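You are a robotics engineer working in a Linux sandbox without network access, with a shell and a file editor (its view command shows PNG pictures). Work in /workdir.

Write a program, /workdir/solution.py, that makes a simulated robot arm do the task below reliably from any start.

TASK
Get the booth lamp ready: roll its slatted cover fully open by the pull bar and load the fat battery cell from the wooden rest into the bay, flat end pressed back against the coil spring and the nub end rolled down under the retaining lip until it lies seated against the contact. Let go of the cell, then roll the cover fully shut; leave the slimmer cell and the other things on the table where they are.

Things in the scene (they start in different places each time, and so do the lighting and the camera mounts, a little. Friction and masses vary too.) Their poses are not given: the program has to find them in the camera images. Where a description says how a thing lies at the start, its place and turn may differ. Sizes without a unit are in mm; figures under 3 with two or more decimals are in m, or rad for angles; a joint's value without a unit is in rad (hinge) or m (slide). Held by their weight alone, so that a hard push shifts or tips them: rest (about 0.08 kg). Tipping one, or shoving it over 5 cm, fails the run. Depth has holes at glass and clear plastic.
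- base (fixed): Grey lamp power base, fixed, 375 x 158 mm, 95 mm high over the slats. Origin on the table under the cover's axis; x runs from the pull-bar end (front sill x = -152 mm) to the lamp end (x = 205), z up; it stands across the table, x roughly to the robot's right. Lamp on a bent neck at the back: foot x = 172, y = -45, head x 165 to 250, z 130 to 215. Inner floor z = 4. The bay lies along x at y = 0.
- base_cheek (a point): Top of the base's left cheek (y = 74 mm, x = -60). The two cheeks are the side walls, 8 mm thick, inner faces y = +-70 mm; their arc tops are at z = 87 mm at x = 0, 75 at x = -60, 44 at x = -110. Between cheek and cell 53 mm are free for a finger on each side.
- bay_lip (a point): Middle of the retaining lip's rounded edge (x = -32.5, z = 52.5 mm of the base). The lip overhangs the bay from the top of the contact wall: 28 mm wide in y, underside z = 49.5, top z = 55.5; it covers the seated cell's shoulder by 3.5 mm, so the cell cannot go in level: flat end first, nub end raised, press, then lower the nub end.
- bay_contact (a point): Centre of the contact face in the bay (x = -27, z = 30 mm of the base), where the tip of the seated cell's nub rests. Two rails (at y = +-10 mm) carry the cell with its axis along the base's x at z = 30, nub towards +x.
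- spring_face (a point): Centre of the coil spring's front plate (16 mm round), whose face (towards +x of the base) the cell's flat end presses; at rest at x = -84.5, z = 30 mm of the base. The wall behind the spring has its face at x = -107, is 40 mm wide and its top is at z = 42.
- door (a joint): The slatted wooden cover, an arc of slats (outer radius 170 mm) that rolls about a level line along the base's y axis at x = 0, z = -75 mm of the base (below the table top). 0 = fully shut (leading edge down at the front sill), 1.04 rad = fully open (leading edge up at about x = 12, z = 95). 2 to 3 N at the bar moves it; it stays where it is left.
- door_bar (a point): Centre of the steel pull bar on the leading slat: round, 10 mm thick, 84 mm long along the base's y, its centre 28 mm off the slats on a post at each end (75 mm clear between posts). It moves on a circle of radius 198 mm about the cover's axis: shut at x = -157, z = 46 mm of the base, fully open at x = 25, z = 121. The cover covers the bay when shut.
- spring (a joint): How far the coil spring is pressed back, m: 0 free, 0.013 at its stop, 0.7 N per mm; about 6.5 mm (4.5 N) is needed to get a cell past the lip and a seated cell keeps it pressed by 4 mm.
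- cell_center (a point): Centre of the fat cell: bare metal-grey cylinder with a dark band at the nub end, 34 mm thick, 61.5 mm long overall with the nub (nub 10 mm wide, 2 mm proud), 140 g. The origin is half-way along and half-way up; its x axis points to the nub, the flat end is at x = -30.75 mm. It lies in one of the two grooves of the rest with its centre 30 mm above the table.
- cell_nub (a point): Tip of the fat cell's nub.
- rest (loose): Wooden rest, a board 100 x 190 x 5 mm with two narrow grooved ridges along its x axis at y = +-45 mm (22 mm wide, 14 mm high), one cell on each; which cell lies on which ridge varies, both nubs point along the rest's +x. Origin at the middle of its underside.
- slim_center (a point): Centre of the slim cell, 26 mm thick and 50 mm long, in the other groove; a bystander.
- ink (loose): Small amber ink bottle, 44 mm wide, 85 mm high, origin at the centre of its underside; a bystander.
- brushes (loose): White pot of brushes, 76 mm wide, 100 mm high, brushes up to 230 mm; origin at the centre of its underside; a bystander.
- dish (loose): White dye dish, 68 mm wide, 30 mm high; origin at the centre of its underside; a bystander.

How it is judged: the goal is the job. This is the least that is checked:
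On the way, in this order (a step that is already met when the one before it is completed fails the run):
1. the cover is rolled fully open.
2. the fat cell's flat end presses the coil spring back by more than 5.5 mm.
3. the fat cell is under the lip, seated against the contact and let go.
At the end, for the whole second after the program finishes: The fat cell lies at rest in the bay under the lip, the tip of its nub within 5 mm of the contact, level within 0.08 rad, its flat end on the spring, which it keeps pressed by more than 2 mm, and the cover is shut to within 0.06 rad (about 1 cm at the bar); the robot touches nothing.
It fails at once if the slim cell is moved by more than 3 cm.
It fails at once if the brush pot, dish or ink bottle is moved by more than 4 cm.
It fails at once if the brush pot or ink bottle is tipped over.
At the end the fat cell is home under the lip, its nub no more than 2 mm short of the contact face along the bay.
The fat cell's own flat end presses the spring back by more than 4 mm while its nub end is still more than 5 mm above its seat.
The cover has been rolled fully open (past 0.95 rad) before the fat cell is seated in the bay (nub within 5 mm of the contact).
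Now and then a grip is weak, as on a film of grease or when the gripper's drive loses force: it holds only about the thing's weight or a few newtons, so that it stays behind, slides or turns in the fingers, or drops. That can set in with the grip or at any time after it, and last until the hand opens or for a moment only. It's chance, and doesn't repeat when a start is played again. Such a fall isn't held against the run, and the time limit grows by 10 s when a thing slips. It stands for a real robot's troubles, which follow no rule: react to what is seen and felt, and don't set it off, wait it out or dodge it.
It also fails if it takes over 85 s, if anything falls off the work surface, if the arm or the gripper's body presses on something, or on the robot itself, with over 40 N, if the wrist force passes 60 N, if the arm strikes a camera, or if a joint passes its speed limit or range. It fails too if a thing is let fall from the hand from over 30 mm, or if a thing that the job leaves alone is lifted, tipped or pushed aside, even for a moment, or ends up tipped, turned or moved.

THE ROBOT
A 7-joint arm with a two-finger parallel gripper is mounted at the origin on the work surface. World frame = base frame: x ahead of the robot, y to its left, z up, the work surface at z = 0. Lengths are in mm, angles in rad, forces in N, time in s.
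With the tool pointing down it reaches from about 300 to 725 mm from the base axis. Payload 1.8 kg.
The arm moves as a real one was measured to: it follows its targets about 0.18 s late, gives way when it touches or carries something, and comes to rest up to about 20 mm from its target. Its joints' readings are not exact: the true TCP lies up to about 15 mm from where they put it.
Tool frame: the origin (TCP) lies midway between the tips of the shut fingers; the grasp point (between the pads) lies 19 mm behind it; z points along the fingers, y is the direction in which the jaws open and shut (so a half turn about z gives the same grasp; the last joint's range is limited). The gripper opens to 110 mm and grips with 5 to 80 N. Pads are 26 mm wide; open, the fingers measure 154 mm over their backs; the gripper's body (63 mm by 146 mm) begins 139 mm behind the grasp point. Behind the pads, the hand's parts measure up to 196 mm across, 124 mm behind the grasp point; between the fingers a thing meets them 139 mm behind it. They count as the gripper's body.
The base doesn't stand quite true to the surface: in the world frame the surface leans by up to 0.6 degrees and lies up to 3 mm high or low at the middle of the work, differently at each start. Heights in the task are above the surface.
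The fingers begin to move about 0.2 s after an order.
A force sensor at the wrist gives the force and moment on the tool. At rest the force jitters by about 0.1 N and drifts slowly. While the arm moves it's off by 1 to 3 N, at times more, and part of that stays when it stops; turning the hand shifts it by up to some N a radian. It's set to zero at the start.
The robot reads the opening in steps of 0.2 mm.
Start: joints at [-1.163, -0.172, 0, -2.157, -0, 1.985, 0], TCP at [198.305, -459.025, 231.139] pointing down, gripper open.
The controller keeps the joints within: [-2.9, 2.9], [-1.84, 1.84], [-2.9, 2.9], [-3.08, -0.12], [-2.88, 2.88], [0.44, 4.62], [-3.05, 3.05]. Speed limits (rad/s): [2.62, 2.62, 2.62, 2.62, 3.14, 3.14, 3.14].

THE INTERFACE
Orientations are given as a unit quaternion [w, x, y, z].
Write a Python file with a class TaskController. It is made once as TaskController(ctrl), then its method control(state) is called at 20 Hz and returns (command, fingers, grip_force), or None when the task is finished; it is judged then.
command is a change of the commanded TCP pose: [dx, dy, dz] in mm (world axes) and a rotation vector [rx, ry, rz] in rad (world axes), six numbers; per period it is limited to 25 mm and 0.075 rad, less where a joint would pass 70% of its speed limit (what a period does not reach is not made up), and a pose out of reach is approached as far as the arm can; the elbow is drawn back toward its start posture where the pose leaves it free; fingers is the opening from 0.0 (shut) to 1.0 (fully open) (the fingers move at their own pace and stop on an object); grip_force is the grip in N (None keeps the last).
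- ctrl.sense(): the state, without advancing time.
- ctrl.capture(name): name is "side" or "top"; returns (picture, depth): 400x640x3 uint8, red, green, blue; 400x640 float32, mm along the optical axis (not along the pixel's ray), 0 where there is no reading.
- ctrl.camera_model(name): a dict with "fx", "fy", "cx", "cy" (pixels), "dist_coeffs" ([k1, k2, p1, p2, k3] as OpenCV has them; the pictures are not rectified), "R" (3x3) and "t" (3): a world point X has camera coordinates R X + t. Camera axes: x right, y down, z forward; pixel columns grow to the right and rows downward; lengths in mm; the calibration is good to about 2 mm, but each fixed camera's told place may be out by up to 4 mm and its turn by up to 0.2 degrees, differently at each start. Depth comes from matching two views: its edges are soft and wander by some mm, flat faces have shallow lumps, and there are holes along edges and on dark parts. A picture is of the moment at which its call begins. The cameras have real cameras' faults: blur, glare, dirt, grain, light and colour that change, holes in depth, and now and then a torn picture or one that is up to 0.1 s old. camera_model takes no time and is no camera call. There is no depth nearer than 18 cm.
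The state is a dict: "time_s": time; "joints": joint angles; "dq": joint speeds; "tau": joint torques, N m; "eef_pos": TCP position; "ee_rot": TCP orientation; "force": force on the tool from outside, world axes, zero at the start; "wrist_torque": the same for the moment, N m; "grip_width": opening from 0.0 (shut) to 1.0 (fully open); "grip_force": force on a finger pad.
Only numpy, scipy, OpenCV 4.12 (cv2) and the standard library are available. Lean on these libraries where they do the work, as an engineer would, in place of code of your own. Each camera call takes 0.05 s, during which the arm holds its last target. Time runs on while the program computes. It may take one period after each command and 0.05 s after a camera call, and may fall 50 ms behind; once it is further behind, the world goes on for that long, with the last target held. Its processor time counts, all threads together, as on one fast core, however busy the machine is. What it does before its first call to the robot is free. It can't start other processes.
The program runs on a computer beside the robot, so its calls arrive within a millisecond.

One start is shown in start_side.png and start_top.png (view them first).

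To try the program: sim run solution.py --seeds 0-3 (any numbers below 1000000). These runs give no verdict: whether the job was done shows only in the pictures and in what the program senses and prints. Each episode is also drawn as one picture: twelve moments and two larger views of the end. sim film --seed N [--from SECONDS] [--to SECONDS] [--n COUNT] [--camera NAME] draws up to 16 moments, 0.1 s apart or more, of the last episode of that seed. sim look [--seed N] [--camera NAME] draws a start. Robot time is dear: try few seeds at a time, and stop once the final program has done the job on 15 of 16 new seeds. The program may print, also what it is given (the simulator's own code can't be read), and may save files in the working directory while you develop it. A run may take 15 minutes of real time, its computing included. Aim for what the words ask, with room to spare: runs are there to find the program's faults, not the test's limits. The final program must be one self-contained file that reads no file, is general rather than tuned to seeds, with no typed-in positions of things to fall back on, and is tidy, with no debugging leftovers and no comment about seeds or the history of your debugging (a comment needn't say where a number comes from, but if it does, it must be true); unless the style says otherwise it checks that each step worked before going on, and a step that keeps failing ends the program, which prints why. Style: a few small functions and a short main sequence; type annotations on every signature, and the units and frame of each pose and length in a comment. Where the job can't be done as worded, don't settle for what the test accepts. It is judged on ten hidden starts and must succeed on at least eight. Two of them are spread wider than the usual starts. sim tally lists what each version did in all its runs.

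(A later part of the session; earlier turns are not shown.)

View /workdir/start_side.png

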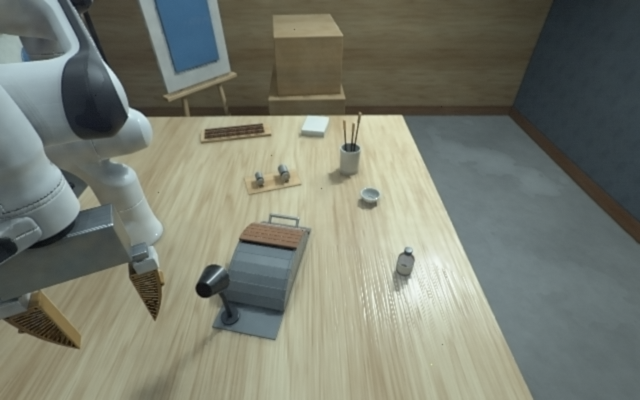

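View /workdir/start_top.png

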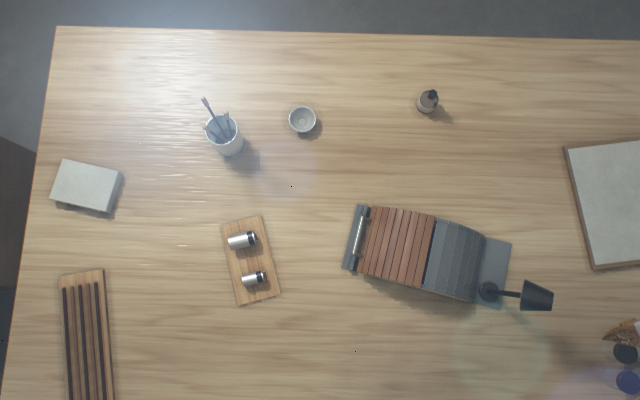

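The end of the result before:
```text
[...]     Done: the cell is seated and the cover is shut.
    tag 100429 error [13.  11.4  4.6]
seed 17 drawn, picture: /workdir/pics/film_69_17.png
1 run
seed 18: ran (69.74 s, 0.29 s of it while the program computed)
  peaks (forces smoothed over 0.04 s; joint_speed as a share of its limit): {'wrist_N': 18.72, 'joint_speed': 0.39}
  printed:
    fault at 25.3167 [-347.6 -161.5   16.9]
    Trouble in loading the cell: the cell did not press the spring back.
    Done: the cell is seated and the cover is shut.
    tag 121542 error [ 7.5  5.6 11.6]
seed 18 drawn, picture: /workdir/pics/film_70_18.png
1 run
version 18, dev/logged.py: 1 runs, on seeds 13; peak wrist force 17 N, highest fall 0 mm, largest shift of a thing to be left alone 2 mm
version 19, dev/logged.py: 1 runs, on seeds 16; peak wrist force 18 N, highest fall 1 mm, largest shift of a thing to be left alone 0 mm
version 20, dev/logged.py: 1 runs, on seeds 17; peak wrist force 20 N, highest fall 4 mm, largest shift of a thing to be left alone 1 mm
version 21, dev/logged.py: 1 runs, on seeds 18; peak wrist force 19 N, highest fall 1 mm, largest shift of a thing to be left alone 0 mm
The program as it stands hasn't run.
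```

```bash
cd /workdir && cat -n solution.py | sed -n 1,360p
```

```bash
cd /workdir && cat -n solution.py | sed -n '360,$p'; sim tally; ls; ls dev
```

```text
     1	"""Roll the lamp base's cover open, load the fat cell into the bay and roll the cover shut.
     2	
     3	The top camera finds things, the fingertips measure how far the arm's readings are out, and the
     4	wrist force guides the cell in. Each stage is checked in a new picture and repeated if it failed.
     5	
     6	Units are mm, rad, N and s. Points, directions and forces are in the base frame unless marked
     7	"world": origin on the table under the cover's axis, x towards the lamp, z up.
     8	A pose is [x, y, z, lean x, lean y, yaw]: the TCP, then the hand, which starts pointing down with
     9	its x axis at `yaw` about z and is tipped by the level rotation vector `lean`.
    10	"""
    11	from collections import deque
    12	from dataclasses import dataclass
    13	from itertools import combinations
    14	from typing import Any, Callable, Generator, Iterable, Optional
    15	
    16	import cv2
    17	import numpy as np
    18	from scipy import interpolate, ndimage, optimize, stats
    19	from scipy.spatial.transform import Rotation
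    20	
    21	Array = np.ndarray
    22	Command = tuple[Array, float, float]  # TCP change (world mm, rad), opening (0 to 1), grip (N)
    23	Steps = Generator[Command, None, Any]  # an action: one command per control period
    24	
    25	X, Y, Z = np.eye(3)
    26	
    27	# The lamp base and the fat cell: mm in the base frame, angles in rad.
    28	AXIS_Z = -75.0  # height of the cover's axis
    29	SLAT_RADIUS, HOOD_RADIUS, BAR_RADIUS = 170.0, 162.0, 198.0  # about that axis; the hood is the fixed rear arc
    30	BAR_SHUT = np.arctan2(-157.0, 46.0 - AXIS_Z)  # the shut bar's angle from the vertical
    31	BAR_THICKNESS = 10.0
    32	COVER_SHUT, COVER_OPEN = 0.0, 1.04
    33	LIP = np.array([-29.5, 0.0, 52.5])  # centre of the rounding of the lip's edge
    34	LIP_RADIUS = 3.0
    35	PLATE_TOP = np.array([-84.5, 0.0, 38.0])  # upper edge of the free spring's plate
    36	SPRING_RETURN = 9.0  # the spring's travel from its stop to where a seated cell holds it
    37	CELL_RADIUS, CELL_HALF = 17.0, 30.75
    38	SEAT = np.array([-27.0 - CELL_HALF, 0.0, 30.0])  # centre of the seated cell
    39	GROOVE_SPACING, RIDGE_HEIGHT = 90.0, 14.0  # of the wooden rest
    40	
    41	# The robot and how it is used.
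    42	DT = 0.05  # s, control period
    43	FULL_OPENING = 110.0  # mm
    44	TIP_HALF = 2.0  # mm, half the thickness of the shut fingertips
    45	STIFFNESS = 0.5  # N/mm, roughly, at the TCP
    46	FRICTION_OUT, FRICTION_UP = 4.8, 2.7  # mm by which joint friction holds the TCP back, outwards and upwards
    47	FORCE_LIMIT = 30.0  # N, at which any motion is given up
    48	GRASP_DEPTH = 12.0  # mm that the fingertips reach past the axis of the bar or the cell
    49	TILT = 0.61  # rad, nub raised, as the cell enters the bay
    50	PRESS = 13.0  # N, enough to keep the spring at its stop
    51	BAR_GRIP, CELL_GRIP = 25.0, 50.0  # N
    52	ATTEMPTS = 3
    53	
    54	
    55	class Failure(Exception):
    56	    """A step did not do what it should."""
    57	
    58	
    59	# ---------------------------------------------------------------- seeing
    60	
    61	@dataclass
    62	class Frame:
    63	    """A frame's turn and origin (mm) in its parent frame."""
    64	    turn: Rotation
    65	    origin: Array
    66	
    67	    def local(self, points: Array) -> Array:
    68	        """Points (mm) of the parent frame, in this frame."""
    69	        return (points - self.origin) @ self.turn.as_matrix()
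    70	
    71	
    72	@dataclass
    73	class View:
    74	    """What the top camera sees: each pixel's brightness and point (mm), and the camera's place (mm)."""
    75	    grey: Array
    76	    points: Array
    77	    eye: Array
    78	
    79	    def within(self, frame: Frame) -> "View":
    80	        return View(self.grey, frame.local(self.points), frame.local(self.eye))
    81	
    82	    def outline(self, mask: Array, height: float) -> Array:
    83	        """Where the masked pixels' rays cross a height (mm), which the soft edges of the depth don't blur."""
    84	        rays = self.points[mask] - self.eye
    85	        return self.eye + rays * (height - self.eye[2]) / rays[:, 2:]
    86	
    87	
    88	@dataclass
    89	class Scene:
    90	    """Each pixel's height (mm) without the fat cell; that cell's place (mm) and direction on the rest."""
    91	    heights: Array
    92	    place: Array
    93	    groove: Array
    94	
    95	
    96	@dataclass
    97	class Cell:
    98	    """The fat cell: centre (mm), level unit vector towards the nub, and the nub's pitch above it (rad).
    99	
   100	    Of a cell that is askew (leaning steeply or standing) these are rough, and the heading points uphill.
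   101	    """
   102	    centre: Array
   103	    heading: Array
   104	    pitch: float
   105	    askew: bool = False
   106	
   107	
   108	def photograph(ctrl: Any) -> View:
   109	    """Average a few pictures of the top camera into a world-frame view, with the holes filled."""
   110	    pictures, depths = map(np.array, zip(*(ctrl.capture("top") for _ in range(4))))
   111	    model = ctrl.camera_model("top")
   112	    seen = (depths > 0).sum(0)
   113	    nearest = ndimage.distance_transform_edt(seen == 0, return_distances=False, return_indices=True)
   114	    depth = (depths.sum(0) / np.maximum(seen, 1))[tuple(nearest)]
   115	    pixels = np.indices(depth.shape, np.float32)[::-1].reshape(2, -1).T
   116	    lens = np.array([[model["fx"], 0, model["cx"]], [0, model["fy"], model["cy"]], [0, 0, 1]])
   117	    rays = cv2.undistortPoints(pixels[:, None].copy(), lens, model["dist_coeffs"]).reshape(*depth.shape, 2)
   118	    points = np.dstack([rays * depth[..., None], depth])
   119	    return View(pictures.mean((0, 3)), (points - model["t"]) @ model["R"], -model["t"] @ model["R"])
   120	
   121	
   122	def polar(points: Array) -> tuple[Array, Array]:
   123	    """Radius (mm) about the cover's axis and angle (rad) from the shut bar, of points (mm)."""
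   124	    x, z = points[..., 0], points[..., 2] - AXIS_Z
   125	    return np.hypot(x, z), np.arctan2(x, z) - BAR_SHUT
   126	
   127	
   128	def long_axis(points: Array) -> Array:
   129	    """Level unit vector along which points are spread most."""
   130	    return np.r_[np.linalg.eigh(np.cov(points[:, :2].T))[1][:, 1], 0]
   131	
   132	
   133	def find_table(world: Array) -> Frame:
   134	    """The work surface, in the world, from a picture of world points (mm)."""
   135	    points = world[::4, ::4].reshape(-1, 3)
   136	    points = points[np.hypot(points[:, 0], points[:, 1]) < 800]
   137	    terms, plane = np.c_[points[:, :2], np.ones(len(points))], np.zeros(3)
   138	    for band in (20, 10, 5, 4):
   139	        near = abs(points[:, 2] - terms @ plane) < band
   140	        plane = np.linalg.lstsq(terms[near], points[near, 2], rcond=None)[0]
   141	    return Frame(Rotation.align_vectors([-plane[0], -plane[1], 1], Z)[0], plane[2] * Z)
   142	
   143	
   144	def find_base(world: Array) -> Frame:
   145	    """The base frame, in the world: the arc of slats and hood fitted to a picture of world points (mm)."""
   146	    table = find_table(world)
   147	    level = table.local(world)
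   148	    labels, _ = ndimage.label((level[..., 2] > 45) & (level[..., 2] < 105))
   149	    arc = level[labels == np.argmax(np.bincount(labels[labels > 0], minlength=1))]
   150	
   151	    def frame(yaw: float, x: float = 0.0, y: float = 0.0) -> Frame:
   152	        turn = Rotation.from_euler("z", yaw)
   153	        return Frame(turn, arc.mean(0) * (X + Y) + turn.apply([x, y, 0]))
   154	
   155	    def off_arc(fit: Array, points: Array) -> Array:
   156	        local = frame(*fit[:2]).local(points)
   157	        return polar(local)[0] - np.where(local[:, 0] < 15, SLAT_RADIUS, HOOD_RADIUS) + fit[2]
   158	
   159	    yaw = np.arctan2(*long_axis(arc)[1::-1])
   160	    tall = frame(yaw).local(level[(level[..., 2] > 125) & (level[..., 2] < 220)])
   161	    lamp = tall[(abs(abs(tall[:, 0]) - 210) < 60) & (abs(tall[:, 1]) < 100)]
   162	    if len(lamp) < 30:
   163	        raise Failure("the lamp base is not in sight")
   164	    yaw += np.pi * (np.median(lamp[:, 0]) < 0)
   165	    rough = frame(yaw).local(arc)
   166	    inner = arc[(abs(rough[:, 1]) < 62) & (abs(rough[:, 0] - 20) > 25)]  # clear of the sides and the cover's end
   167	    fit = optimize.least_squares(off_arc, [yaw, 0, 0], args=(inner,), loss="soft_l1", f_scale=2).x
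   168	    skin = frame(*fit[:2]).local(arc[abs(off_arc(fit, arc)) < 3])
   169	    base = frame(*fit[:2], np.percentile(skin[:, 1], [3, 97]).mean())
   170	    return Frame(table.turn * base.turn, table.origin + table.turn.apply(base.origin))
   171	
   172	
   173	def cover_angle(view: View) -> float:
   174	    """How far the cover is open (rad), from where its bar is."""
   175	    radius, angle = polar(view.points)
   176	    bar = (abs(view.points[..., 1]) < 35) & (abs(radius - BAR_RADIUS) < 15) & (abs(angle - COVER_OPEN / 2) < 0.65)
   177	    if bar.sum() < 15:
   178	        raise Failure("the pull bar is not in sight")
   179	    return float(np.median(angle[bar & (radius >= np.median(radius[bar]))]))
   180	
   181	
   182	def blobs(mask: Array, least: int, most: int) -> list[Array]:
   183	    """Masks of the connected patches of `least` to `most` pixels, largest first."""
   184	    labels, _ = ndimage.label(mask)
   185	    sizes = np.bincount(labels.ravel())
   186	    return [labels == label for label in np.argsort(-sizes) if label and least < sizes[label] < most]
   187	
   188	
   189	def find_scene(view: View) -> Scene:
   190	    """Find the rest as two cell-high patches one groove spacing apart; the larger is the fat cell."""
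   191	    heights = view.points[..., 2]
   192	    cells = [(mask, view.outline(mask, SEAT[2]).mean(0)) for mask in blobs(heights > 24, 100, 600)
   193	             if 33 < np.percentile(heights[mask], 85) < 52]
   194	    for (mask, fat), (_, slim) in combinations(cells, 2):
   195	        spacing = np.linalg.norm(slim - fat)
   196	        if abs(spacing - GROOVE_SPACING) < 10:
   197	            emptied = np.where(ndimage.binary_dilation(mask, iterations=3), np.minimum(heights, RIDGE_HEIGHT), heights)
   198	            return Scene(emptied, fat, np.cross(Z, slim - fat) / spacing)
   199	    raise Failure("the two cells are not in sight")
   200	
   201	
   202	def find_cell(view: View, scene: Scene) -> Cell:
   203	    """Find the fat cell wherever it lies, as what stands out from the scene without it."""
   204	    heights = view.points[..., 2]
   205	    found = blobs(ndimage.binary_opening((heights - scene.heights > 13) & (heights < 110), np.ones((5, 5))), 140, 700)
   206	    if not found:
   207	        raise Failure("the fat cell is not in sight")
   208	    points, grey = view.points[found[0]], view.grey[found[0]]
   209	    outline = view.outline(found[0], np.median(points[:, 2]) - 8)
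   210	    centre, heading = outline.mean(0), long_axis(outline)
   211	    along, across = (points - centre) @ heading, (outline - centre) @ np.cross(Z, heading)
   212	    crest = (abs(along) < 14) & (abs(across) < 8)
   213	    slope, middle = stats.theilslopes(points[crest, 2], along[crest], method="joint")[:2]
   214	    pitch = np.arctan(slope) if abs(slope) > 0.15 else 0.0
   215	    top = np.percentile(points[:, 2], 90)
   216	    if top > 57 or abs(pitch) > 0.3:
   217	        standing = abs(slope) < 0.25 and along.std() < 1.6 * across.std()
   218	        return Cell(np.r_[centre[:2], top - 24], X if standing else np.copysign(1, slope) * heading, 0.35, askew=True)
   219	    centre[2] = middle + 1.5 - CELL_RADIUS / np.cos(pitch)  # the soft depth shows the crest a little low
   220	    if np.linalg.norm(centre - scene.place) < 6:
   221	        heading, pitch = scene.groove * np.sign(scene.groove @ heading), 0.0
   222	    axial = (points - centre) @ (heading * np.cos(pitch) + Z * np.sin(pitch))
   223	    ahead, behind = (np.percentile(grey[(abs(axial - band) < 6) & (abs(across) < 11)], 35) for band in (19, -19))
   224	    sign = 1 if ahead < behind else -1  # the dark band is at the nub end
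   225	    return Cell(centre, sign * heading, sign * pitch)
   226	
   227	
   228	def looks_seated(cell: Cell) -> bool:
   229	    """Whether the cell lies in the bay the right way round and about level."""
   230	    return bool(np.linalg.norm(cell.centre - SEAT) < 9 and cell.heading[0] > 0.95 and not cell.askew)
   231	
   232	
   233	def lean_away(view: View, cell: Cell) -> float:
   234	    """Roll (rad) about the cell's heading that keeps the hand's body off tall things beside the cell."""
   235	    tall = view.points[(view.points[..., 2] > 150) & (view.points[..., 2] < 260)] - cell.centre
   236	    beside = tall[abs(tall @ cell.heading) < 80] @ np.cross(Z, cell.heading)
   237	    nearest = min(beside, key=abs, default=np.inf)
   238	    return float(np.sign(nearest) * np.clip((130 - abs(nearest)) / 170, 0, 0.25))
   239	
   240	
   241	def free_spot(view: View, foot: Array) -> Array:
   242	    """The nearest wide, bare place (mm) on the table in front of the base, in easy reach from `foot` (mm)."""
   243	    bare = abs(ndimage.uniform_filter(view.points[..., 2], 7)) < 4
   244	    room = ndimage.distance_transform_edt(bare)  # pixels
   245	    reach = np.linalg.norm(view.points - foot, axis=2)
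   246	    usable = (abs(reach - 490) < 130) & (view.points[..., 0] < -150)
   247	    spots = view.points[usable & (room >= min(28, room[usable].max()))]
   248	    return min(spots, key=np.linalg.norm) * (X + Y)
   249	
   250	
   251	# ---------------------------------------------------------------- moving
   252	
   253	def attitude(pose: Array) -> Rotation:
   254	    """The tool's turn in a pose."""
   255	    return Rotation.from_rotvec([pose[3], pose[4], 0]) * Rotation.from_euler("xz", [np.pi, pose[5]])
   256	
   257	
   258	def shifted(pose: Array, offset: Array) -> Array:
   259	    """A pose moved by an offset (mm)."""
   260	    return pose + np.r_[offset, 0, 0, 0]
   261	
   262	
   263	def at_height(pose: Array, height: float) -> Array:
   264	    """A pose moved straight up or down to a height (mm)."""
   265	    return shifted(pose, (height - pose[2]) * Z)
   266	
   267	
   268	def reaching(point: Array, lean: Array, yaw: float, depth: float = 0.0) -> Array:
   269	    """The pose with the TCP `depth` (mm) past a point (mm); lean is a level rotation vector, yaw in rad."""
   270	    pose = np.r_[point, lean[:2], yaw]
   271	    return shifted(pose, attitude(pose).apply(depth * Z))
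   272	
   273	
   274	def never() -> bool:
   275	    return False
   276	
   277	
   278	class Arm:
   279	    """Follows poses in the base frame, making up for the arm's lag, friction and reading error.
   280	
   281	    The motions pass `push` and `give` on to `step`, and end early, returning True, once `until` holds.
   282	    """
   283	
   284	    def __init__(self, state: dict, base: Frame) -> None:
   285	        self.base = base
   286	        self.foot = base.local(np.zeros(3))  # mm, where the robot stands
   287	        self.error = np.zeros(3)  # mm, TCP reading minus truth, as it is at the base's origin
   288	        self.zero = np.zeros(3)  # N, force reading when nothing is touched
   289	        self.trim = np.zeros(6)  # mm and rotation vector, integral part of the command
   290	        self.free_trim = self.trim.copy()  # the same when nothing is touched
   291	        self.drag = np.zeros(3)  # the last direction of travel, which friction opposes
   292	        self.opening, self.grip = FULL_OPENING, 20.0  # mm and N, as ordered
   293	        self.least_width = 0.0  # mm, below which the thing held is lost
   294	        self.sense(state)
   295	        self.sent = self.position, self.turn
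   296	        self.pose = np.r_[self.position, 0, 0, np.pi / 2 - np.arctan2(*self.turn.apply(X)[:2])]
   297	        self.stay()
   298	
   299	    def azimuth(self, point: Array) -> float:
   300	        """Direction (rad) of a point (mm) from the robot's foot."""
   301	        return float(np.pi / 2 - np.arctan2(*(point - self.foot)[:2]))
   302	
   303	    def swing(self, point: Array) -> Rotation:
   304	        """The arm's turn from the base's origin to a point (mm); the reading error turns with it."""
   305	        return Rotation.from_euler("z", self.azimuth(point) - self.azimuth(np.zeros(3)))
   306	
   307	    def sense(self, state: dict) -> None:
   308	        reading = self.base.local(state["eef_pos"])
   309	        self.position = reading - self.swing(reading).apply(self.error)  # mm, TCP
   310	        self.turn = self.base.turn.inv() * Rotation.from_quat(state["ee_rot"], scalar_first=True)
   311	        self.force = self.base.turn.inv().apply(state["force"]) - self.zero  # N, on the tool
   312	        self.width = state["grip_width"] * FULL_OPENING  # mm
   313	        self.weak = state["grip_force"] < self.grip / 2
   314	
   315	    def tare(self) -> None:
   316	        """Take the present state as that of touching nothing."""
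   317	        self.zero, self.force, self.free_trim = self.zero + self.force, np.zeros(3), self.trim.copy()
   318	
   319	    def stay(self) -> None:
   320	        """Make the place where the TCP is now its target."""
   321	        self.previous = self.position
   322	        self.pose = self.due = np.r_[self.position, self.pose[3:]]
   323	        self.history = deque([self.pose] * 3, 3)
   324	
   325	    def correct(self, error: Array) -> None:
   326	        """Take in that the TCP's position still reads too high by `error` (mm) here."""
   327	        self.error = self.error + self.swing(self.position).inv().apply(error)
   328	        self.position = self.position - error
   329	        self.stay()
   330	
   331	    def step(self, pose: Array, push: Optional[Array] = None, give: float = 0.0) -> Command:
   332	        """One period towards a pose, yielding by `give` (mm/N); along `push` (N), exert that force instead."""
   333	        advance = 0.35 * (self.history[0] - self.due)  # `due` is where an arm that only lags would be
   334	        self.due = self.due + advance
   335	        moved, stride = self.position - self.previous, (pose - self.pose)[:3]
   336	        miss, lag = self.due[:3] - self.position, advance[:3] - moved
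   337	        want = miss + give * self.force
   338	        if push is not None:
   339	            along = push / np.linalg.norm(push)
   340	            miss, lag, stride, want = (v - along * (v @ along) for v in (miss, lag, stride, want))
   341	            want = want + along * np.clip((self.force + push) @ along / STIFFNESS, -12, 12)
   342	            pose = shifted(pose, along * ((self.position - pose[:3]) @ along))
   343	            self.trim[:3] -= along * ((pose - self.pose)[:3] @ along)
   344	        calm = 1 / (1 + (max(np.linalg.norm(stride), np.linalg.norm(advance[:3])) / 4) ** 2)
   345	        unstick = np.clip(want - np.clip(want, -0.5, 0.5), -1.5, 1.5) / (1 + (moved / 0.15) ** 2)
   346	        twist = np.clip((attitude(self.due) * self.turn.inv()).as_rotvec(), -0.03, 0.03)
   347	        self.trim = np.clip(self.trim + DT * calm * np.r_[3.5 * want + 6 * unstick, 0.4 * twist], -60, 60)
   348	        self.drag += (stride - np.linalg.norm(stride) * self.drag) / max(4.5, np.linalg.norm(stride))
   349	        out = Rotation.from_euler("z", self.azimuth(pose[:3])).apply(X)
   350	        friction = FRICTION_OUT * out * (self.drag @ out) + FRICTION_UP * Z * self.drag
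   351	        self.pose, self.previous = pose, self.position
   352	        self.history.append(pose)
   353	        lead = self.swing(pose[:3]).apply(self.error) + self.trim[:3] + friction + 0.8 * miss + 1.5 * lag
   354	        return self.send(pose[:3] + lead, Rotation.from_rotvec(self.trim[3:]) * attitude(pose))
   355	
   356	    def send(self, point: Array, turn: Rotation) -> Command:
   357	        """The command that moves the controller's target to a point (mm) and turn, within its limits."""
   358	        change = np.array([point - self.sent[0], (turn * self.sent[1].inv()).as_rotvec()])
   359	        change /= np.maximum(1, np.linalg.norm(change, axis=1) / [24, 0.07])[:, None]
   360	        self.sent = self.sent[0] + change[0], Rotation.from_rotvec(change[1]) * self.sent[1]
```

```text
   360	        self.sent = self.sent[0] + change[0], Rotation.from_rotvec(change[1]) * self.sent[1]
   361	        return self.base.turn.apply(change).ravel(), self.opening / FULL_OPENING, self.grip
   362	
   363	    def follow(self, poses: Iterable[Array], until: Callable[[], bool] = never, **mode: Any) -> Steps:
   364	        """Go through poses, one per period, watching the force and the thing held."""
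   365	        for pose in poses:
   366	            if np.linalg.norm(self.force) > FORCE_LIMIT:
   367	                raise Failure("the hand ran into something")
   368	            if self.width < self.least_width:
   369	                raise Failure("the thing held slipped out of the fingers")
   370	            if until():
   371	                return True
   372	            yield self.step(pose, **mode)
   373	        return False
   374	
   375	    def wait(self, seconds: float, **mode: Any) -> Steps:
   376	        return self.follow([self.pose] * round(seconds / DT), **mode)
   377	
   378	    def settle(self, within: float) -> Steps:
   379	        """Wait, at most a little over a second, for the TCP to come `within` (mm) of its target."""
   380	        yield from self.wait(0.25)
   381	        yield from self.wait(1.0, until=lambda: np.linalg.norm(self.pose[:3] - self.position) < within)
   382	
   383	    def move(self, *poses: Array, speed: float = 350.0, pace: float = 500.0, **mode: Any) -> Steps:
   384	        """Go to the last pose, rounding the corners at the others; speed in mm/s, pace in mm/s^2."""
   385	        degree = min(len(poses), 2)
   386	        knots = np.r_[[0] * degree, np.linspace(0, 1, len(poses) + 2 - degree), [1] * degree]
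   387	        path = interpolate.BSpline(knots, np.array([self.pose, *poses]), degree)(np.linspace(0, 1, 100))
   388	        distances, turns = np.linalg.norm(np.diff(path, axis=0).reshape(-1, 2, 3), axis=2).T
   389	        times = np.r_[0, np.cumsum(np.hypot(distances / speed, turns / 1.3) + 1e-9)]
   390	        count = int(max(1.5 * times[-1], np.sqrt(6 * distances.sum() / pace)) / DT) + 1
   391	        share = np.arange(1, count + 1) / count
   392	        timed = interpolate.make_interp_spline(times / times[-1], path, 1)
   393	        return self.follow(timed(share ** 2 * (3 - 2 * share)), **mode)
   394	
   395	    def feel(self, what: str, direction: Array, reach: float, force: float = 2.0, **mode: Any) -> Steps:
   396	        """Creep at most `reach` (mm) along a direction until it is opposed by `force` (N); returns the TCP."""
   397	        poses = [shifted(self.pose, direction * distance) for distance in np.arange(1.2, reach + 6, 1.2)]
   398	        if not (yield from self.follow(poses, until=lambda: -self.force @ direction > force, **mode)):
   399	            raise Failure(f"the hand did not feel {what}")
   400	        self.stay()
   401	        return self.position
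   402	
   403	    def relax(self) -> Steps:
   404	        """Give way to whatever presses on the hand."""
   405	        self.stay()
   406	        for _ in range(round(1.5 / DT)):
   407	            if np.linalg.norm(self.force) < 3:
   408	                break
   409	            yield self.step(self.pose, give=2.0)
   410	        self.stay()
   411	
   412	    def recoil(self, offset: Array) -> Steps:
   413	        """Stop pushing at once, and come to rest `offset` (mm) from where the hand was a moment ago."""
   414	        self.trim = self.free_trim.copy()
   415	        point = self.due[:3] + offset + self.swing(self.position).apply(self.error) + self.trim[:3]
   416	        for _ in range(round(0.7 / DT)):
   417	            yield self.send(point, self.sent[1])  # without feedback, which would overshoot such a step
   418	        self.stay()
   419	
   420	    def grasp(self, what: str, thickness: float, grip: float, **mode: Any) -> Steps:
   421	        """Shut the fingers with `grip` (N) on a thing of a known thickness (mm)."""
   422	        self.opening, self.grip = 0.0, grip
   423	        yield from self.wait(0.5, **mode)
   424	        self.least_width = thickness - 7  # the pads flex, so the opening reads a few mm short
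   425	        if not self.least_width < self.width < thickness + 4 or self.weak:
   426	            raise Failure(f"the fingers got no firm hold of {what}")
   427	
   428	    def let_go(self) -> Steps:
   429	        """Open the fingers a little and draw them back."""
   430	        self.least_width = 0.0
   431	        yield from self.relax()
   432	        if self.opening == 0:
   433	            self.opening = self.width + 22
   434	        yield from self.wait(0.5)
   435	        yield from self.move(shifted(self.pose, attitude(self.pose).apply(-38 * Z)), pace=1000)
   436	
   437	
   438	# ---------------------------------------------------------------- the steps of the job
   439	
   440	def touch_cover(arm: Arm, angle: float) -> Steps:
   441	    """Measure the arm's reading error in x and z on the crown and the slope of the cover, ajar by `angle` (rad)."""
   442	    arm.opening = 0.0
   443	    above = reaching(np.array([-15, 0, AXIS_Z + SLAT_RADIUS + 24]), 0 * Y, np.pi / 2)
   444	    yield from arm.move(at_height(arm.pose, 280), at_height(above, 280), above, speed=420)
   445	    yield from arm.settle(4)
   446	    arm.tare()
   447	    crown = yield from arm.feel("the cover's crown", -Z, 50)
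   448	    slope_x = max(-90, at_bar(angle, 0)[0] + 46)  # well behind the bar
   449	    yield from arm.move(shifted(arm.pose, 15 * Z), shifted(arm.pose, (slope_x - crown[0]) * X - 3 * Z))
   450	    yield from arm.settle(4)
   451	    arm.tare()
   452	    slope = yield from arm.feel("the cover's slope", -Z, 55)
   453	    tips = np.array([crown, slope + TIP_HALF * X])
   454	    x, z = optimize.fsolve(lambda error: polar(tips - [error[0], 0, error[1]])[0] - SLAT_RADIUS, [0, 0])
   455	    arm.correct(x * X + z * Z)
   456	
   457	
   458	def touch_lip(arm: Arm) -> Steps:
   459	    """Measure the arm's reading error in y by bringing each finger in turn sideways against the lip."""
   460	    arm.opening = 66.0
   461	    astride = reaching(LIP - [6, 0, 10], 0 * Y, np.pi)
   462	    yield from arm.move(at_height(astride, 230), shifted(astride, 80 * Z), astride)
   463	    yield from arm.settle(4)
   464	    arm.tare()
   465	    right = yield from arm.feel("the lip's right side", Y, 42)
   466	    yield from arm.move(shifted(arm.pose, -20 * Y))
   467	    left = yield from arm.feel("the lip's left side", -Y, 28)
   468	    arm.correct((right[1] + left[1]) / 2 * Y)
   469	    yield from arm.move(shifted(arm.pose, 12 * Y), shifted(arm.pose, 12 * Y + 25 * Z), pace=1000)
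   470	
   471	
   472	def at_bar(angle: float, depth: float = GRASP_DEPTH + 1) -> Array:
   473	    """The pose `depth` (mm) past the bar at a cover angle (rad); the hand leans less as the cover opens."""
   474	    bar = AXIS_Z * Z + Rotation.from_euler("y", BAR_SHUT + angle).apply(BAR_RADIUS * Z)
   475	    return reaching(bar, -0.55 * (1 - angle / COVER_OPEN) * Y, np.pi / 2, depth)
   476	
   477	
   478	def roll_cover(arm: Arm, start: float, end: float) -> Steps:
   479	    """Take the bar at cover angle `start` (rad) and roll it against the stop at `end` (rad)."""
   480	    above = at_bar(start, -22)
   481	    height = max(above[2] + 35, arm.pose[2])
   482	    yield from arm.move(at_height(arm.pose, height), at_height(above, height), above)
   483	    arm.opening = 36.0
   484	    yield from arm.settle(4)
   485	    yield from arm.move(at_bar(start))
   486	    yield from arm.settle(3)
   487	    arm.tare()
   488	    yield from arm.grasp("the pull bar", BAR_THICKNESS, BAR_GRIP, give=1.5)
   489	    arm.stay()
   490	    sign = np.sign(end - COVER_OPEN / 2)
   491	    yield from arm.move(*map(at_bar, np.linspace(start, end - 0.02 * sign, 9)[1:]), speed=120, give=1.5)
   492	    onwards = sign * Rotation.from_euler("y", BAR_SHUT + end).apply(X)
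   493	    yield from arm.feel("the cover's stop", onwards, 30, force=8.0, give=1.0)
   494	
   495	
   496	def pick_cell(arm: Arm, cell: Cell, roll: float) -> Steps:
   497	    """Grasp the cell square across its middle, with the hand rolled about it by `roll` (rad).
   498	
   499	    Returns the yaw (rad) that points the nub along x and the TCP's depth (mm) past the cell's axis.
   500	    """
   501	    heading = np.arctan2(cell.heading[1], cell.heading[0])
   502	    half_turns = np.round((arm.azimuth(cell.centre) + 0.9 - heading) / np.pi)  # keeps the last joint in range
   503	    lean = cell.pitch * np.cross(cell.heading, Z) + roll * cell.heading
   504	    above, grasp = (reaching(cell.centre, lean, heading + half_turns * np.pi, depth) for depth in (-35, GRASP_DEPTH))
   505	    arm.opening = 60.0
   506	    yield from arm.move(at_height(arm.pose, max(arm.pose[2], 140)), shifted(above, 75 * Z), above)
   507	    yield from arm.settle(4)
   508	    arm.tare()
   509	    if (yield from arm.move(grasp, until=lambda: arm.force[2] > 7)):
   510	        yield from arm.relax()
   511	    yield from arm.settle(1.2)
   512	    depth = (arm.position - cell.centre) @ attitude(grasp).apply(Z)
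   513	    if depth < 2:
   514	        raise Failure("the fingers could not reach round the cell")
   515	    yield from arm.grasp("the cell", 2 * CELL_RADIUS, CELL_GRIP)
   516	    return np.pi * (half_turns % 2), depth
   517	
   518	
   519	def press_spring(arm: Arm, yaw: float, depth: float) -> Steps:
   520	    """Bring the tilted cell down on the lip, slide it on to the spring and press that to its stop.
   521	
   522	    Takes the hand's yaw (rad) and the TCP's depth (mm) past the cell's axis; returns that depth as felt.
   523	    """
   524	    axis, _, up = Rotation.from_euler("y", -TILT).apply(np.eye(3))
   525	    centre = axis * (PLATE_TOP @ axis + CELL_HALF + 13) + up * (LIP @ up + LIP_RADIUS + CELL_RADIUS)
   526	    on_lip = reaching(centre, -TILT * Y, yaw, depth)
   527	    ready = shifted(on_lip, 12 * up)
   528	    yield from arm.move(shifted(arm.pose, 40 * Z), at_height(arm.pose, 125), at_height(ready, 135), ready)
   529	    yield from arm.settle(2)
   530	    arm.tare()
   531	    rise = ((yield from arm.feel("the lip under the cell", -up, 24, force=1.5)) - on_lip[:3]) @ up
   532	    yield from arm.move(shifted(on_lip, (rise + 4) * up))
   533	    yield from arm.wait(0.5, until=lambda: np.linalg.norm(arm.force) < 0.8)
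   534	    touch = yield from arm.feel("the spring", -axis, 26)
   535	
   536	    def sliding() -> bool:  # the force should grow by about 0.4 N for each mm that the hand travels
   537	        return arm.weak or arm.force[0] < 0.4 * (touch[0] - arm.position[0]) - 1.3
   538	
   539	    yield from arm.wait(3.0, push=-PRESS * X, give=0.8, until=lambda: arm.force[0] > PRESS - 2 or sliding())
   540	    if arm.force[0] < PRESS - 2 or touch[0] - arm.position[0] < 8:
   541	        raise Failure("the cell did not press the spring back")
   542	    return depth - rise
   543	
   544	
   545	def roll_under_lip(arm: Arm, yaw: float, depth: float) -> Steps:
   546	    """Keeping the spring pressed, lower the nub end until the cell is level; yaw in rad, depth in mm."""
   547	    def middle(tilt: float) -> Array:
   548	        return Rotation.from_euler("y", -tilt).apply(CELL_HALF * X)  # mm, from the flat end
   549	
   550	    flat_end = (arm.position - attitude(arm.pose).apply(depth * Z) - middle(TILT)) * (X + Z)
   551	    sink = (SEAT[2] - 4 - flat_end[2]) * Z  # a little into the rails, so that it rests on them
   552	    poses = [reaching(flat_end + share * sink + middle(tilt), -tilt * Y, yaw, depth)
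   553	             for share, tilt in np.linspace([0, TILT], [1, 0], 6)[1:]]
   554	    pressing = dict(push=-PRESS * X, give=0.5,
   555	                    until=lambda: arm.weak or arm.force[0] < 0.6 * PRESS or arm.position[0] < arm.due[0] - 5)
   556	    if (yield from arm.move(*poses, speed=19, **pressing)) or (yield from arm.wait(0.4, **pressing)):
   557	        raise Failure("the cell slid in the fingers")
   558	
   559	
   560	def ease_to_contact(arm: Arm) -> Steps:
   561	    """Let the spring bring the nub up to the contact; only under the lip can it travel that far."""
   562	    start = arm.position[0]
   563	    yield from arm.wait(3.0, push=6 * X, give=1.2,
   564	                        until=lambda: arm.force[0] < -3 or arm.position[0] - start > 2 * SPRING_RETURN)
   565	    if abs(arm.position[0] - start - SPRING_RETURN) > 2.5:
   566	        raise Failure("the nub did not come to the contact")
   567	
   568	
   569	def lay_flat(arm: Arm, uphill: Array, spot: Array) -> Steps:
   570	    """Set the held cell down at a spot (mm), lowering the end that points `uphill` (unit vector)."""
   571	    above = reaching(spot + 55 * Z, 0.5 * np.cross(Z, uphill), arm.pose[5])
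   572	    yield from arm.move(shifted(arm.pose, 40 * Z), at_height(arm.pose, 135), at_height(above, 135), above)
   573	    yield from arm.settle(6)
   574	    arm.tare()
   575	    yield from arm.feel("the table", -Z, 60, force=3.0)
   576	
   577	
   578	def grip_again(arm: Arm) -> Steps:
   579	    """Rest the held cell on what is below it, loosen the fingers and shut them anew."""
   580	    arm.tare()
   581	    yield from arm.feel("a support for the cell", -Z, arm.position[2], force=3.0)
   582	    arm.opening = arm.width + 8
   583	    yield from arm.wait(0.4)
   584	    yield from arm.grasp("the cell", 2 * CELL_RADIUS, CELL_GRIP)
   585	
   586	
   587	def load_cell(arm: Arm, cell: Cell, roll: float, spot: Array) -> Steps:
   588	    """Pick the cell up and seat it. If it turns in the fingers before it is in, lay it at `spot` (mm)."""
   589	    yaw, depth = yield from pick_cell(arm, cell, roll)
   590	    try:
   591	        depth = yield from press_spring(arm, yaw, depth)
   592	        yield from roll_under_lip(arm, yaw, depth)
   593	    except Failure:
   594	        yield from arm.recoil(12 * X)
   595	        if arm.width > arm.least_width and arm.pose[4] < -0.2:
   596	            yield from grip_again(arm)
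   597	            yield from lay_flat(arm, X, spot)
   598	        raise
   599	    yield from ease_to_contact(arm)
   600	
   601	
   602	def press_home(arm: Arm) -> Steps:
   603	    """Press the nub end of a cell that lies in the bay down with the fingertips, and check its height."""
   604	    arm.opening = 0.0
   605	    top = reaching(SEAT + [12, 0, CELL_RADIUS], 0 * Y, np.pi / 2)
   606	    yield from arm.move(at_height(top, 230), shifted(top, 80 * Z), shifted(top, 20 * Z))
   607	    yield from arm.settle(2)
   608	    arm.tare()
   609	    yield from arm.feel("the cell", -Z, 45, force=12.0)
   610	    yield from arm.relax()
   611	    if abs(arm.position[2] - top[2]) > 3:
   612	        raise Failure("the cell did not go under the lip")
   613	
   614	
   615	class TaskController:
   616	    """Runs the job one command at a time."""
   617	
   618	    def __init__(self, ctrl: Any) -> None:
   619	        self.ctrl = ctrl
   620	        self.arm: Optional[Arm] = None
   621	        self.pressed_last = False
   622	        self.steps = self.job()
   623	
   624	    def control(self, state: dict) -> Optional[Command]:
   625	        if self.arm:
   626	            self.arm.sense(state)
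   627	        try:
   628	            return next(self.steps, None)
   629	        except Failure as failure:
   630	            print(f"Stopped: {failure}.")
   631	            return None
   632	
   633	    def job(self) -> Steps:
   634	        world = photograph(self.ctrl)
   635	        self.arm = Arm(self.ctrl.sense(), find_base(world.points))
   636	        self.view = world.within(self.arm.base)
   637	        yield from touch_cover(self.arm, cover_angle(self.view))
   638	        yield from self.set_cover("opening the cover", COVER_OPEN)
   639	        scene = find_scene(self.view)
   640	        yield from touch_lip(self.arm)
   641	        yield from self.achieve("loading the cell", lambda: self.seat_cell(scene),
   642	                                lambda: looks_seated(find_cell(self.view, scene)))
   643	        yield from self.set_cover("shutting the cover", COVER_SHUT)
   644	        print("Done: the cell is seated and the cover is shut.")
   645	
   646	    def achieve(self, stage: str, act: Callable[[], Steps], done: Callable[[], bool]) -> Steps:
   647	        """Act, let go and look, until the action felt right and the picture agrees."""
   648	        for _ in range(ATTEMPTS):
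   649	            trouble = ""
   650	            try:
   651	                yield from act()
   652	            except Failure as failure:
   653	                trouble = str(failure)
   654	            yield from self.arm.let_go()
   655	            yield from self.look()
   656	            if not trouble and done():
   657	                return
   658	            print(f"Trouble in {stage}: {trouble or 'it does not look done'}.")
   659	        raise Failure(f"{stage} failed {ATTEMPTS} times")
   660	
   661	    def look(self) -> Steps:
   662	        """Take the hand out of the top camera's way, up and to the robot's right, and take a new view."""
   663	        arm = self.arm
   664	        aside = arm.foot + Rotation.from_euler("z", arm.azimuth(np.zeros(3)) - 0.3).apply(410 * X)
   665	        yield from arm.move(at_height(arm.pose, 230), at_height(reaching(aside, 0 * Y, 0.7 * np.pi), 250), pace=1000)
   666	        yield from arm.wait(0.1)
   667	        self.view = photograph(self.ctrl).within(arm.base)
   668	
   669	    def set_cover(self, stage: str, angle: float) -> Steps:
   670	        """Roll the cover to one of its stops, given as its angle (rad)."""
   671	        return self.achieve(stage, lambda: roll_cover(self.arm, cover_angle(self.view), angle),
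   672	                            lambda: abs(cover_angle(self.view) - angle) < 0.045)
   673	
   674	    def seat_cell(self, scene: Scene) -> Steps:
   675	        """Get the cell into its seat from wherever the last view shows it."""
   676	        arm, cell = self.arm, find_cell(self.view, scene)
   677	        spot = free_spot(self.view, arm.foot)
   678	        if cell.askew:
   679	            yield from pick_cell(arm, cell, lean_away(self.view, cell))
   680	            yield from lay_flat(arm, cell.heading, spot)
   681	            yield from arm.let_go()
   682	            yield from self.look()
   683	            cell = find_cell(self.view, scene)
   684	        self.pressed_last = looks_seated(cell) and not self.pressed_last  # if pressing fails, load it afresh
   685	        if self.pressed_last:
   686	            yield from press_home(arm)
   687	        else:
   688	            yield from load_cell(arm, cell, lean_away(self.view, cell), spot)
versions 1-9: 58 runs
version 10, dev/logged.py: 1 runs, on seeds 10; peak wrist force 36 N, highest fall 15 mm, largest shift of a thing to be left alone 1 mm
version 11, dev/logged.py: 1 runs, on seeds 11; peak wrist force 32 N, highest fall 20 mm, largest shift of a thing to be left alone 0 mm
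version 12, dev/logged.py: 1 runs, on seeds 10; peak wrist force 20 N, highest fall 0 mm, largest shift of a thing to be left alone 1 mm
version 13, dev/logged.py: 1 runs, on seeds 11; peak wrist force 20 N, highest fall 3 mm, largest shift of a thing to be left alone 0 mm
version 14, dev/logged.py: 1 runs, on seeds 12; peak wrist force 29 N, highest fall 6 mm, largest shift of a thing to be left alone 2 mm
version 15, dev/logged.py: 1 runs, on seeds 13; peak wrist force 18 N, highest fall 0 mm, largest shift of a thing to be left alone 3 mm
version 16, dev/logged.py: 1 runs, on seeds 14; peak wrist force 20 N, highest fall 0 mm, largest shift of a thing to be left alone 1 mm
version 17, dev/logged.py: 1 runs, on seeds 15; peak wrist force 10 N, highest fall 28 mm, largest shift of a thing to be left alone 0 mm
version 18, dev/logged.py: 1 runs, on seeds 13; peak wrist force 17 N, highest fall 0 mm, largest shift of a thing to be left alone 2 mm
version 19, dev/logged.py: 1 runs, on seeds 16; peak wrist force 18 N, highest fall 1 mm, largest shift of a thing to be left alone 0 mm
version 20, dev/logged.py: 1 runs, on seeds 17; peak wrist force 20 N, highest fall 4 mm, largest shift of a thing to be left alone 1 mm
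version 21, dev/logged.py: 1 runs, on seeds 18; peak wrist force 19 N, highest fall 1 mm, largest shift of a thing to be left alone 0 mm
The program as it stands hasn't run.
data
dev
pics
solution.py
start_side.png
start_top.png
ana.py
bay.py
common.py
exp1.py
f_askew.py
f_bar.py
f_barlate.py
f_drop.py
f_hover.py
f_late.py
f_press.py
f_roll.py
f_stay.py
f_weak.py
fit.py
fit2.py
grab.py
kin.py
logged.py
m.py
model.py
rec.py
run.sh
show.py
suffix.py
tune.py
v5.py
vis.py
```

```bash
cd /workdir && cp solution.py dev/v21.py && python3 - <<'E'
s=open('solution.py').read()
def r(a,b):
    global s
    assert s.count(a)==1,a
    s=s.replace(a,b)
r('''    def within(self, frame: Frame) -> "View":
''','''    def within(self, frame: Frame) -> "View":
        """This world-frame view, in another frame."""
''')
r('''def never() -> bool:
''','''def never() -> bool:
    """The condition of a motion that runs to its end."""
''')
r('''    def sense(self, state: dict) -> None:
''','''    def sense(self, state: dict) -> None:
        """Take in the robot's state, which is given in the world frame."""
''')
r('''    def wait(self, seconds: float, **mode: Any) -> Steps:
''','''    def wait(self, seconds: float, **mode: Any) -> Steps:
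        """Keep the present target for a time."""
''')
r('''        self.pressed_last = False
''','''        self.view: Optional[View] = None  # the latest, in the base frame
        self.pressed_last = False
''')
r('''    def control(self, state: dict) -> Optional[Command]:
''','''    def control(self, state: dict) -> Optional[Command]:
        """The next command, or None once the job is done or given up."""
''')
r('''    def job(self) -> Steps:
''','''    def job(self) -> Steps:
        """The main sequence."""
''')
open('solution.py','w').write(s)
E
python3 -m pyflakes solution.py 2>&1 | head; for n in $(grep -oE '^[A-Z_, ]+ =' solution.py | tr -d ',=' ); do c=$(grep -cw $n solution.py); [ $c -lt 2 ] && echo unused $n; done; time sim run solution.py --seeds 100-103
```

```text
seed 100: ran (51.23 s, 0.23 s of it while the program computed)
  peaks (forces smoothed over 0.04 s; joint_speed as a share of its limit): {'wrist_N': 18.63, 'joint_speed': 0.42}
  printed:
    Done: the cell is seated and the cover is shut.
seed 101: ran (52.37 s, 0.17 s of it while the program computed)
  peaks (forces smoothed over 0.04 s; joint_speed as a share of its limit): {'wrist_N': 17.59, 'joint_speed': 0.38}
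  printed:
    Done: the cell is seated and the cover is shut.
seed 102: ran (51.22 s, 0.17 s of it while the program computed)
  peaks (forces smoothed over 0.04 s; joint_speed as a share of its limit): {'wrist_N': 20.08, 'joint_speed': 0.46}
  printed:
    Done: the cell is seated and the cover is shut.
seed 103: ran (50.81 s, 0.16 s of it while the program computed)
  peaks (forces smoothed over 0.04 s; joint_speed as a share of its limit): {'wrist_N': 19.3, 'joint_speed': 0.53}
  printed:
    Done: the cell is seated and the cover is shut.
seed 100 drawn, picture: /workdir/pics/film_74_100.png
seed 101 drawn, picture: /workdir/pics/film_74_101.png
seed 102 drawn, picture: /workdir/pics/film_74_102.png
seed 103 drawn, picture: /workdir/pics/film_74_103.png
4 run

real	3m8.978s
user	0m0.069s
sys	0m0.021s
```

View /workdir/pics/film_74_100.png

```bash
cd /workdir && sim tally | tail -3; sim film --help
```

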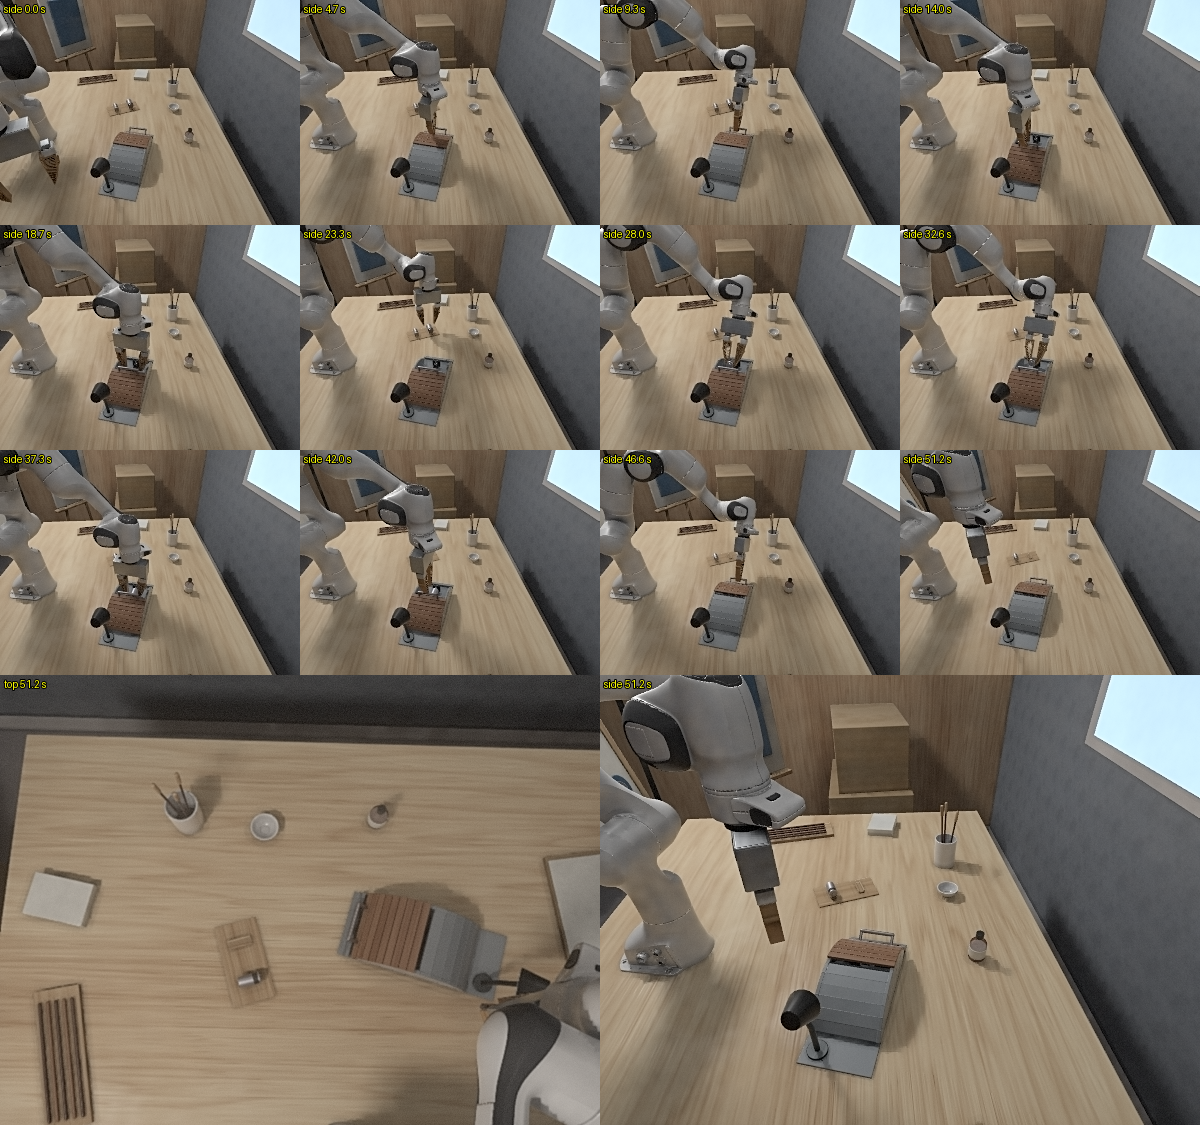

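```text
version 20, dev/logged.py: 1 runs, on seeds 17; peak wrist force 20 N, highest fall 4 mm, largest shift of a thing to be left alone 1 mm
version 21, dev/logged.py: 1 runs, on seeds 18; peak wrist force 19 N, highest fall 1 mm, largest shift of a thing to be left alone 0 mm
version 22, solution.py as it stands: 4 runs, on seeds 100-103; peak wrist force 20 N, highest fall 0 mm, largest shift of a thing to be left alone 2 mm
usage: sim film [-h] [--seed SEED] [--from START] [--to STOP] [--n N]
                [--camera CAMERA]

options:
  -h, --help       show this help message and exit
  --seed SEED
  --from START
  --to STOP
  --n N
  --camera CAMERA
```

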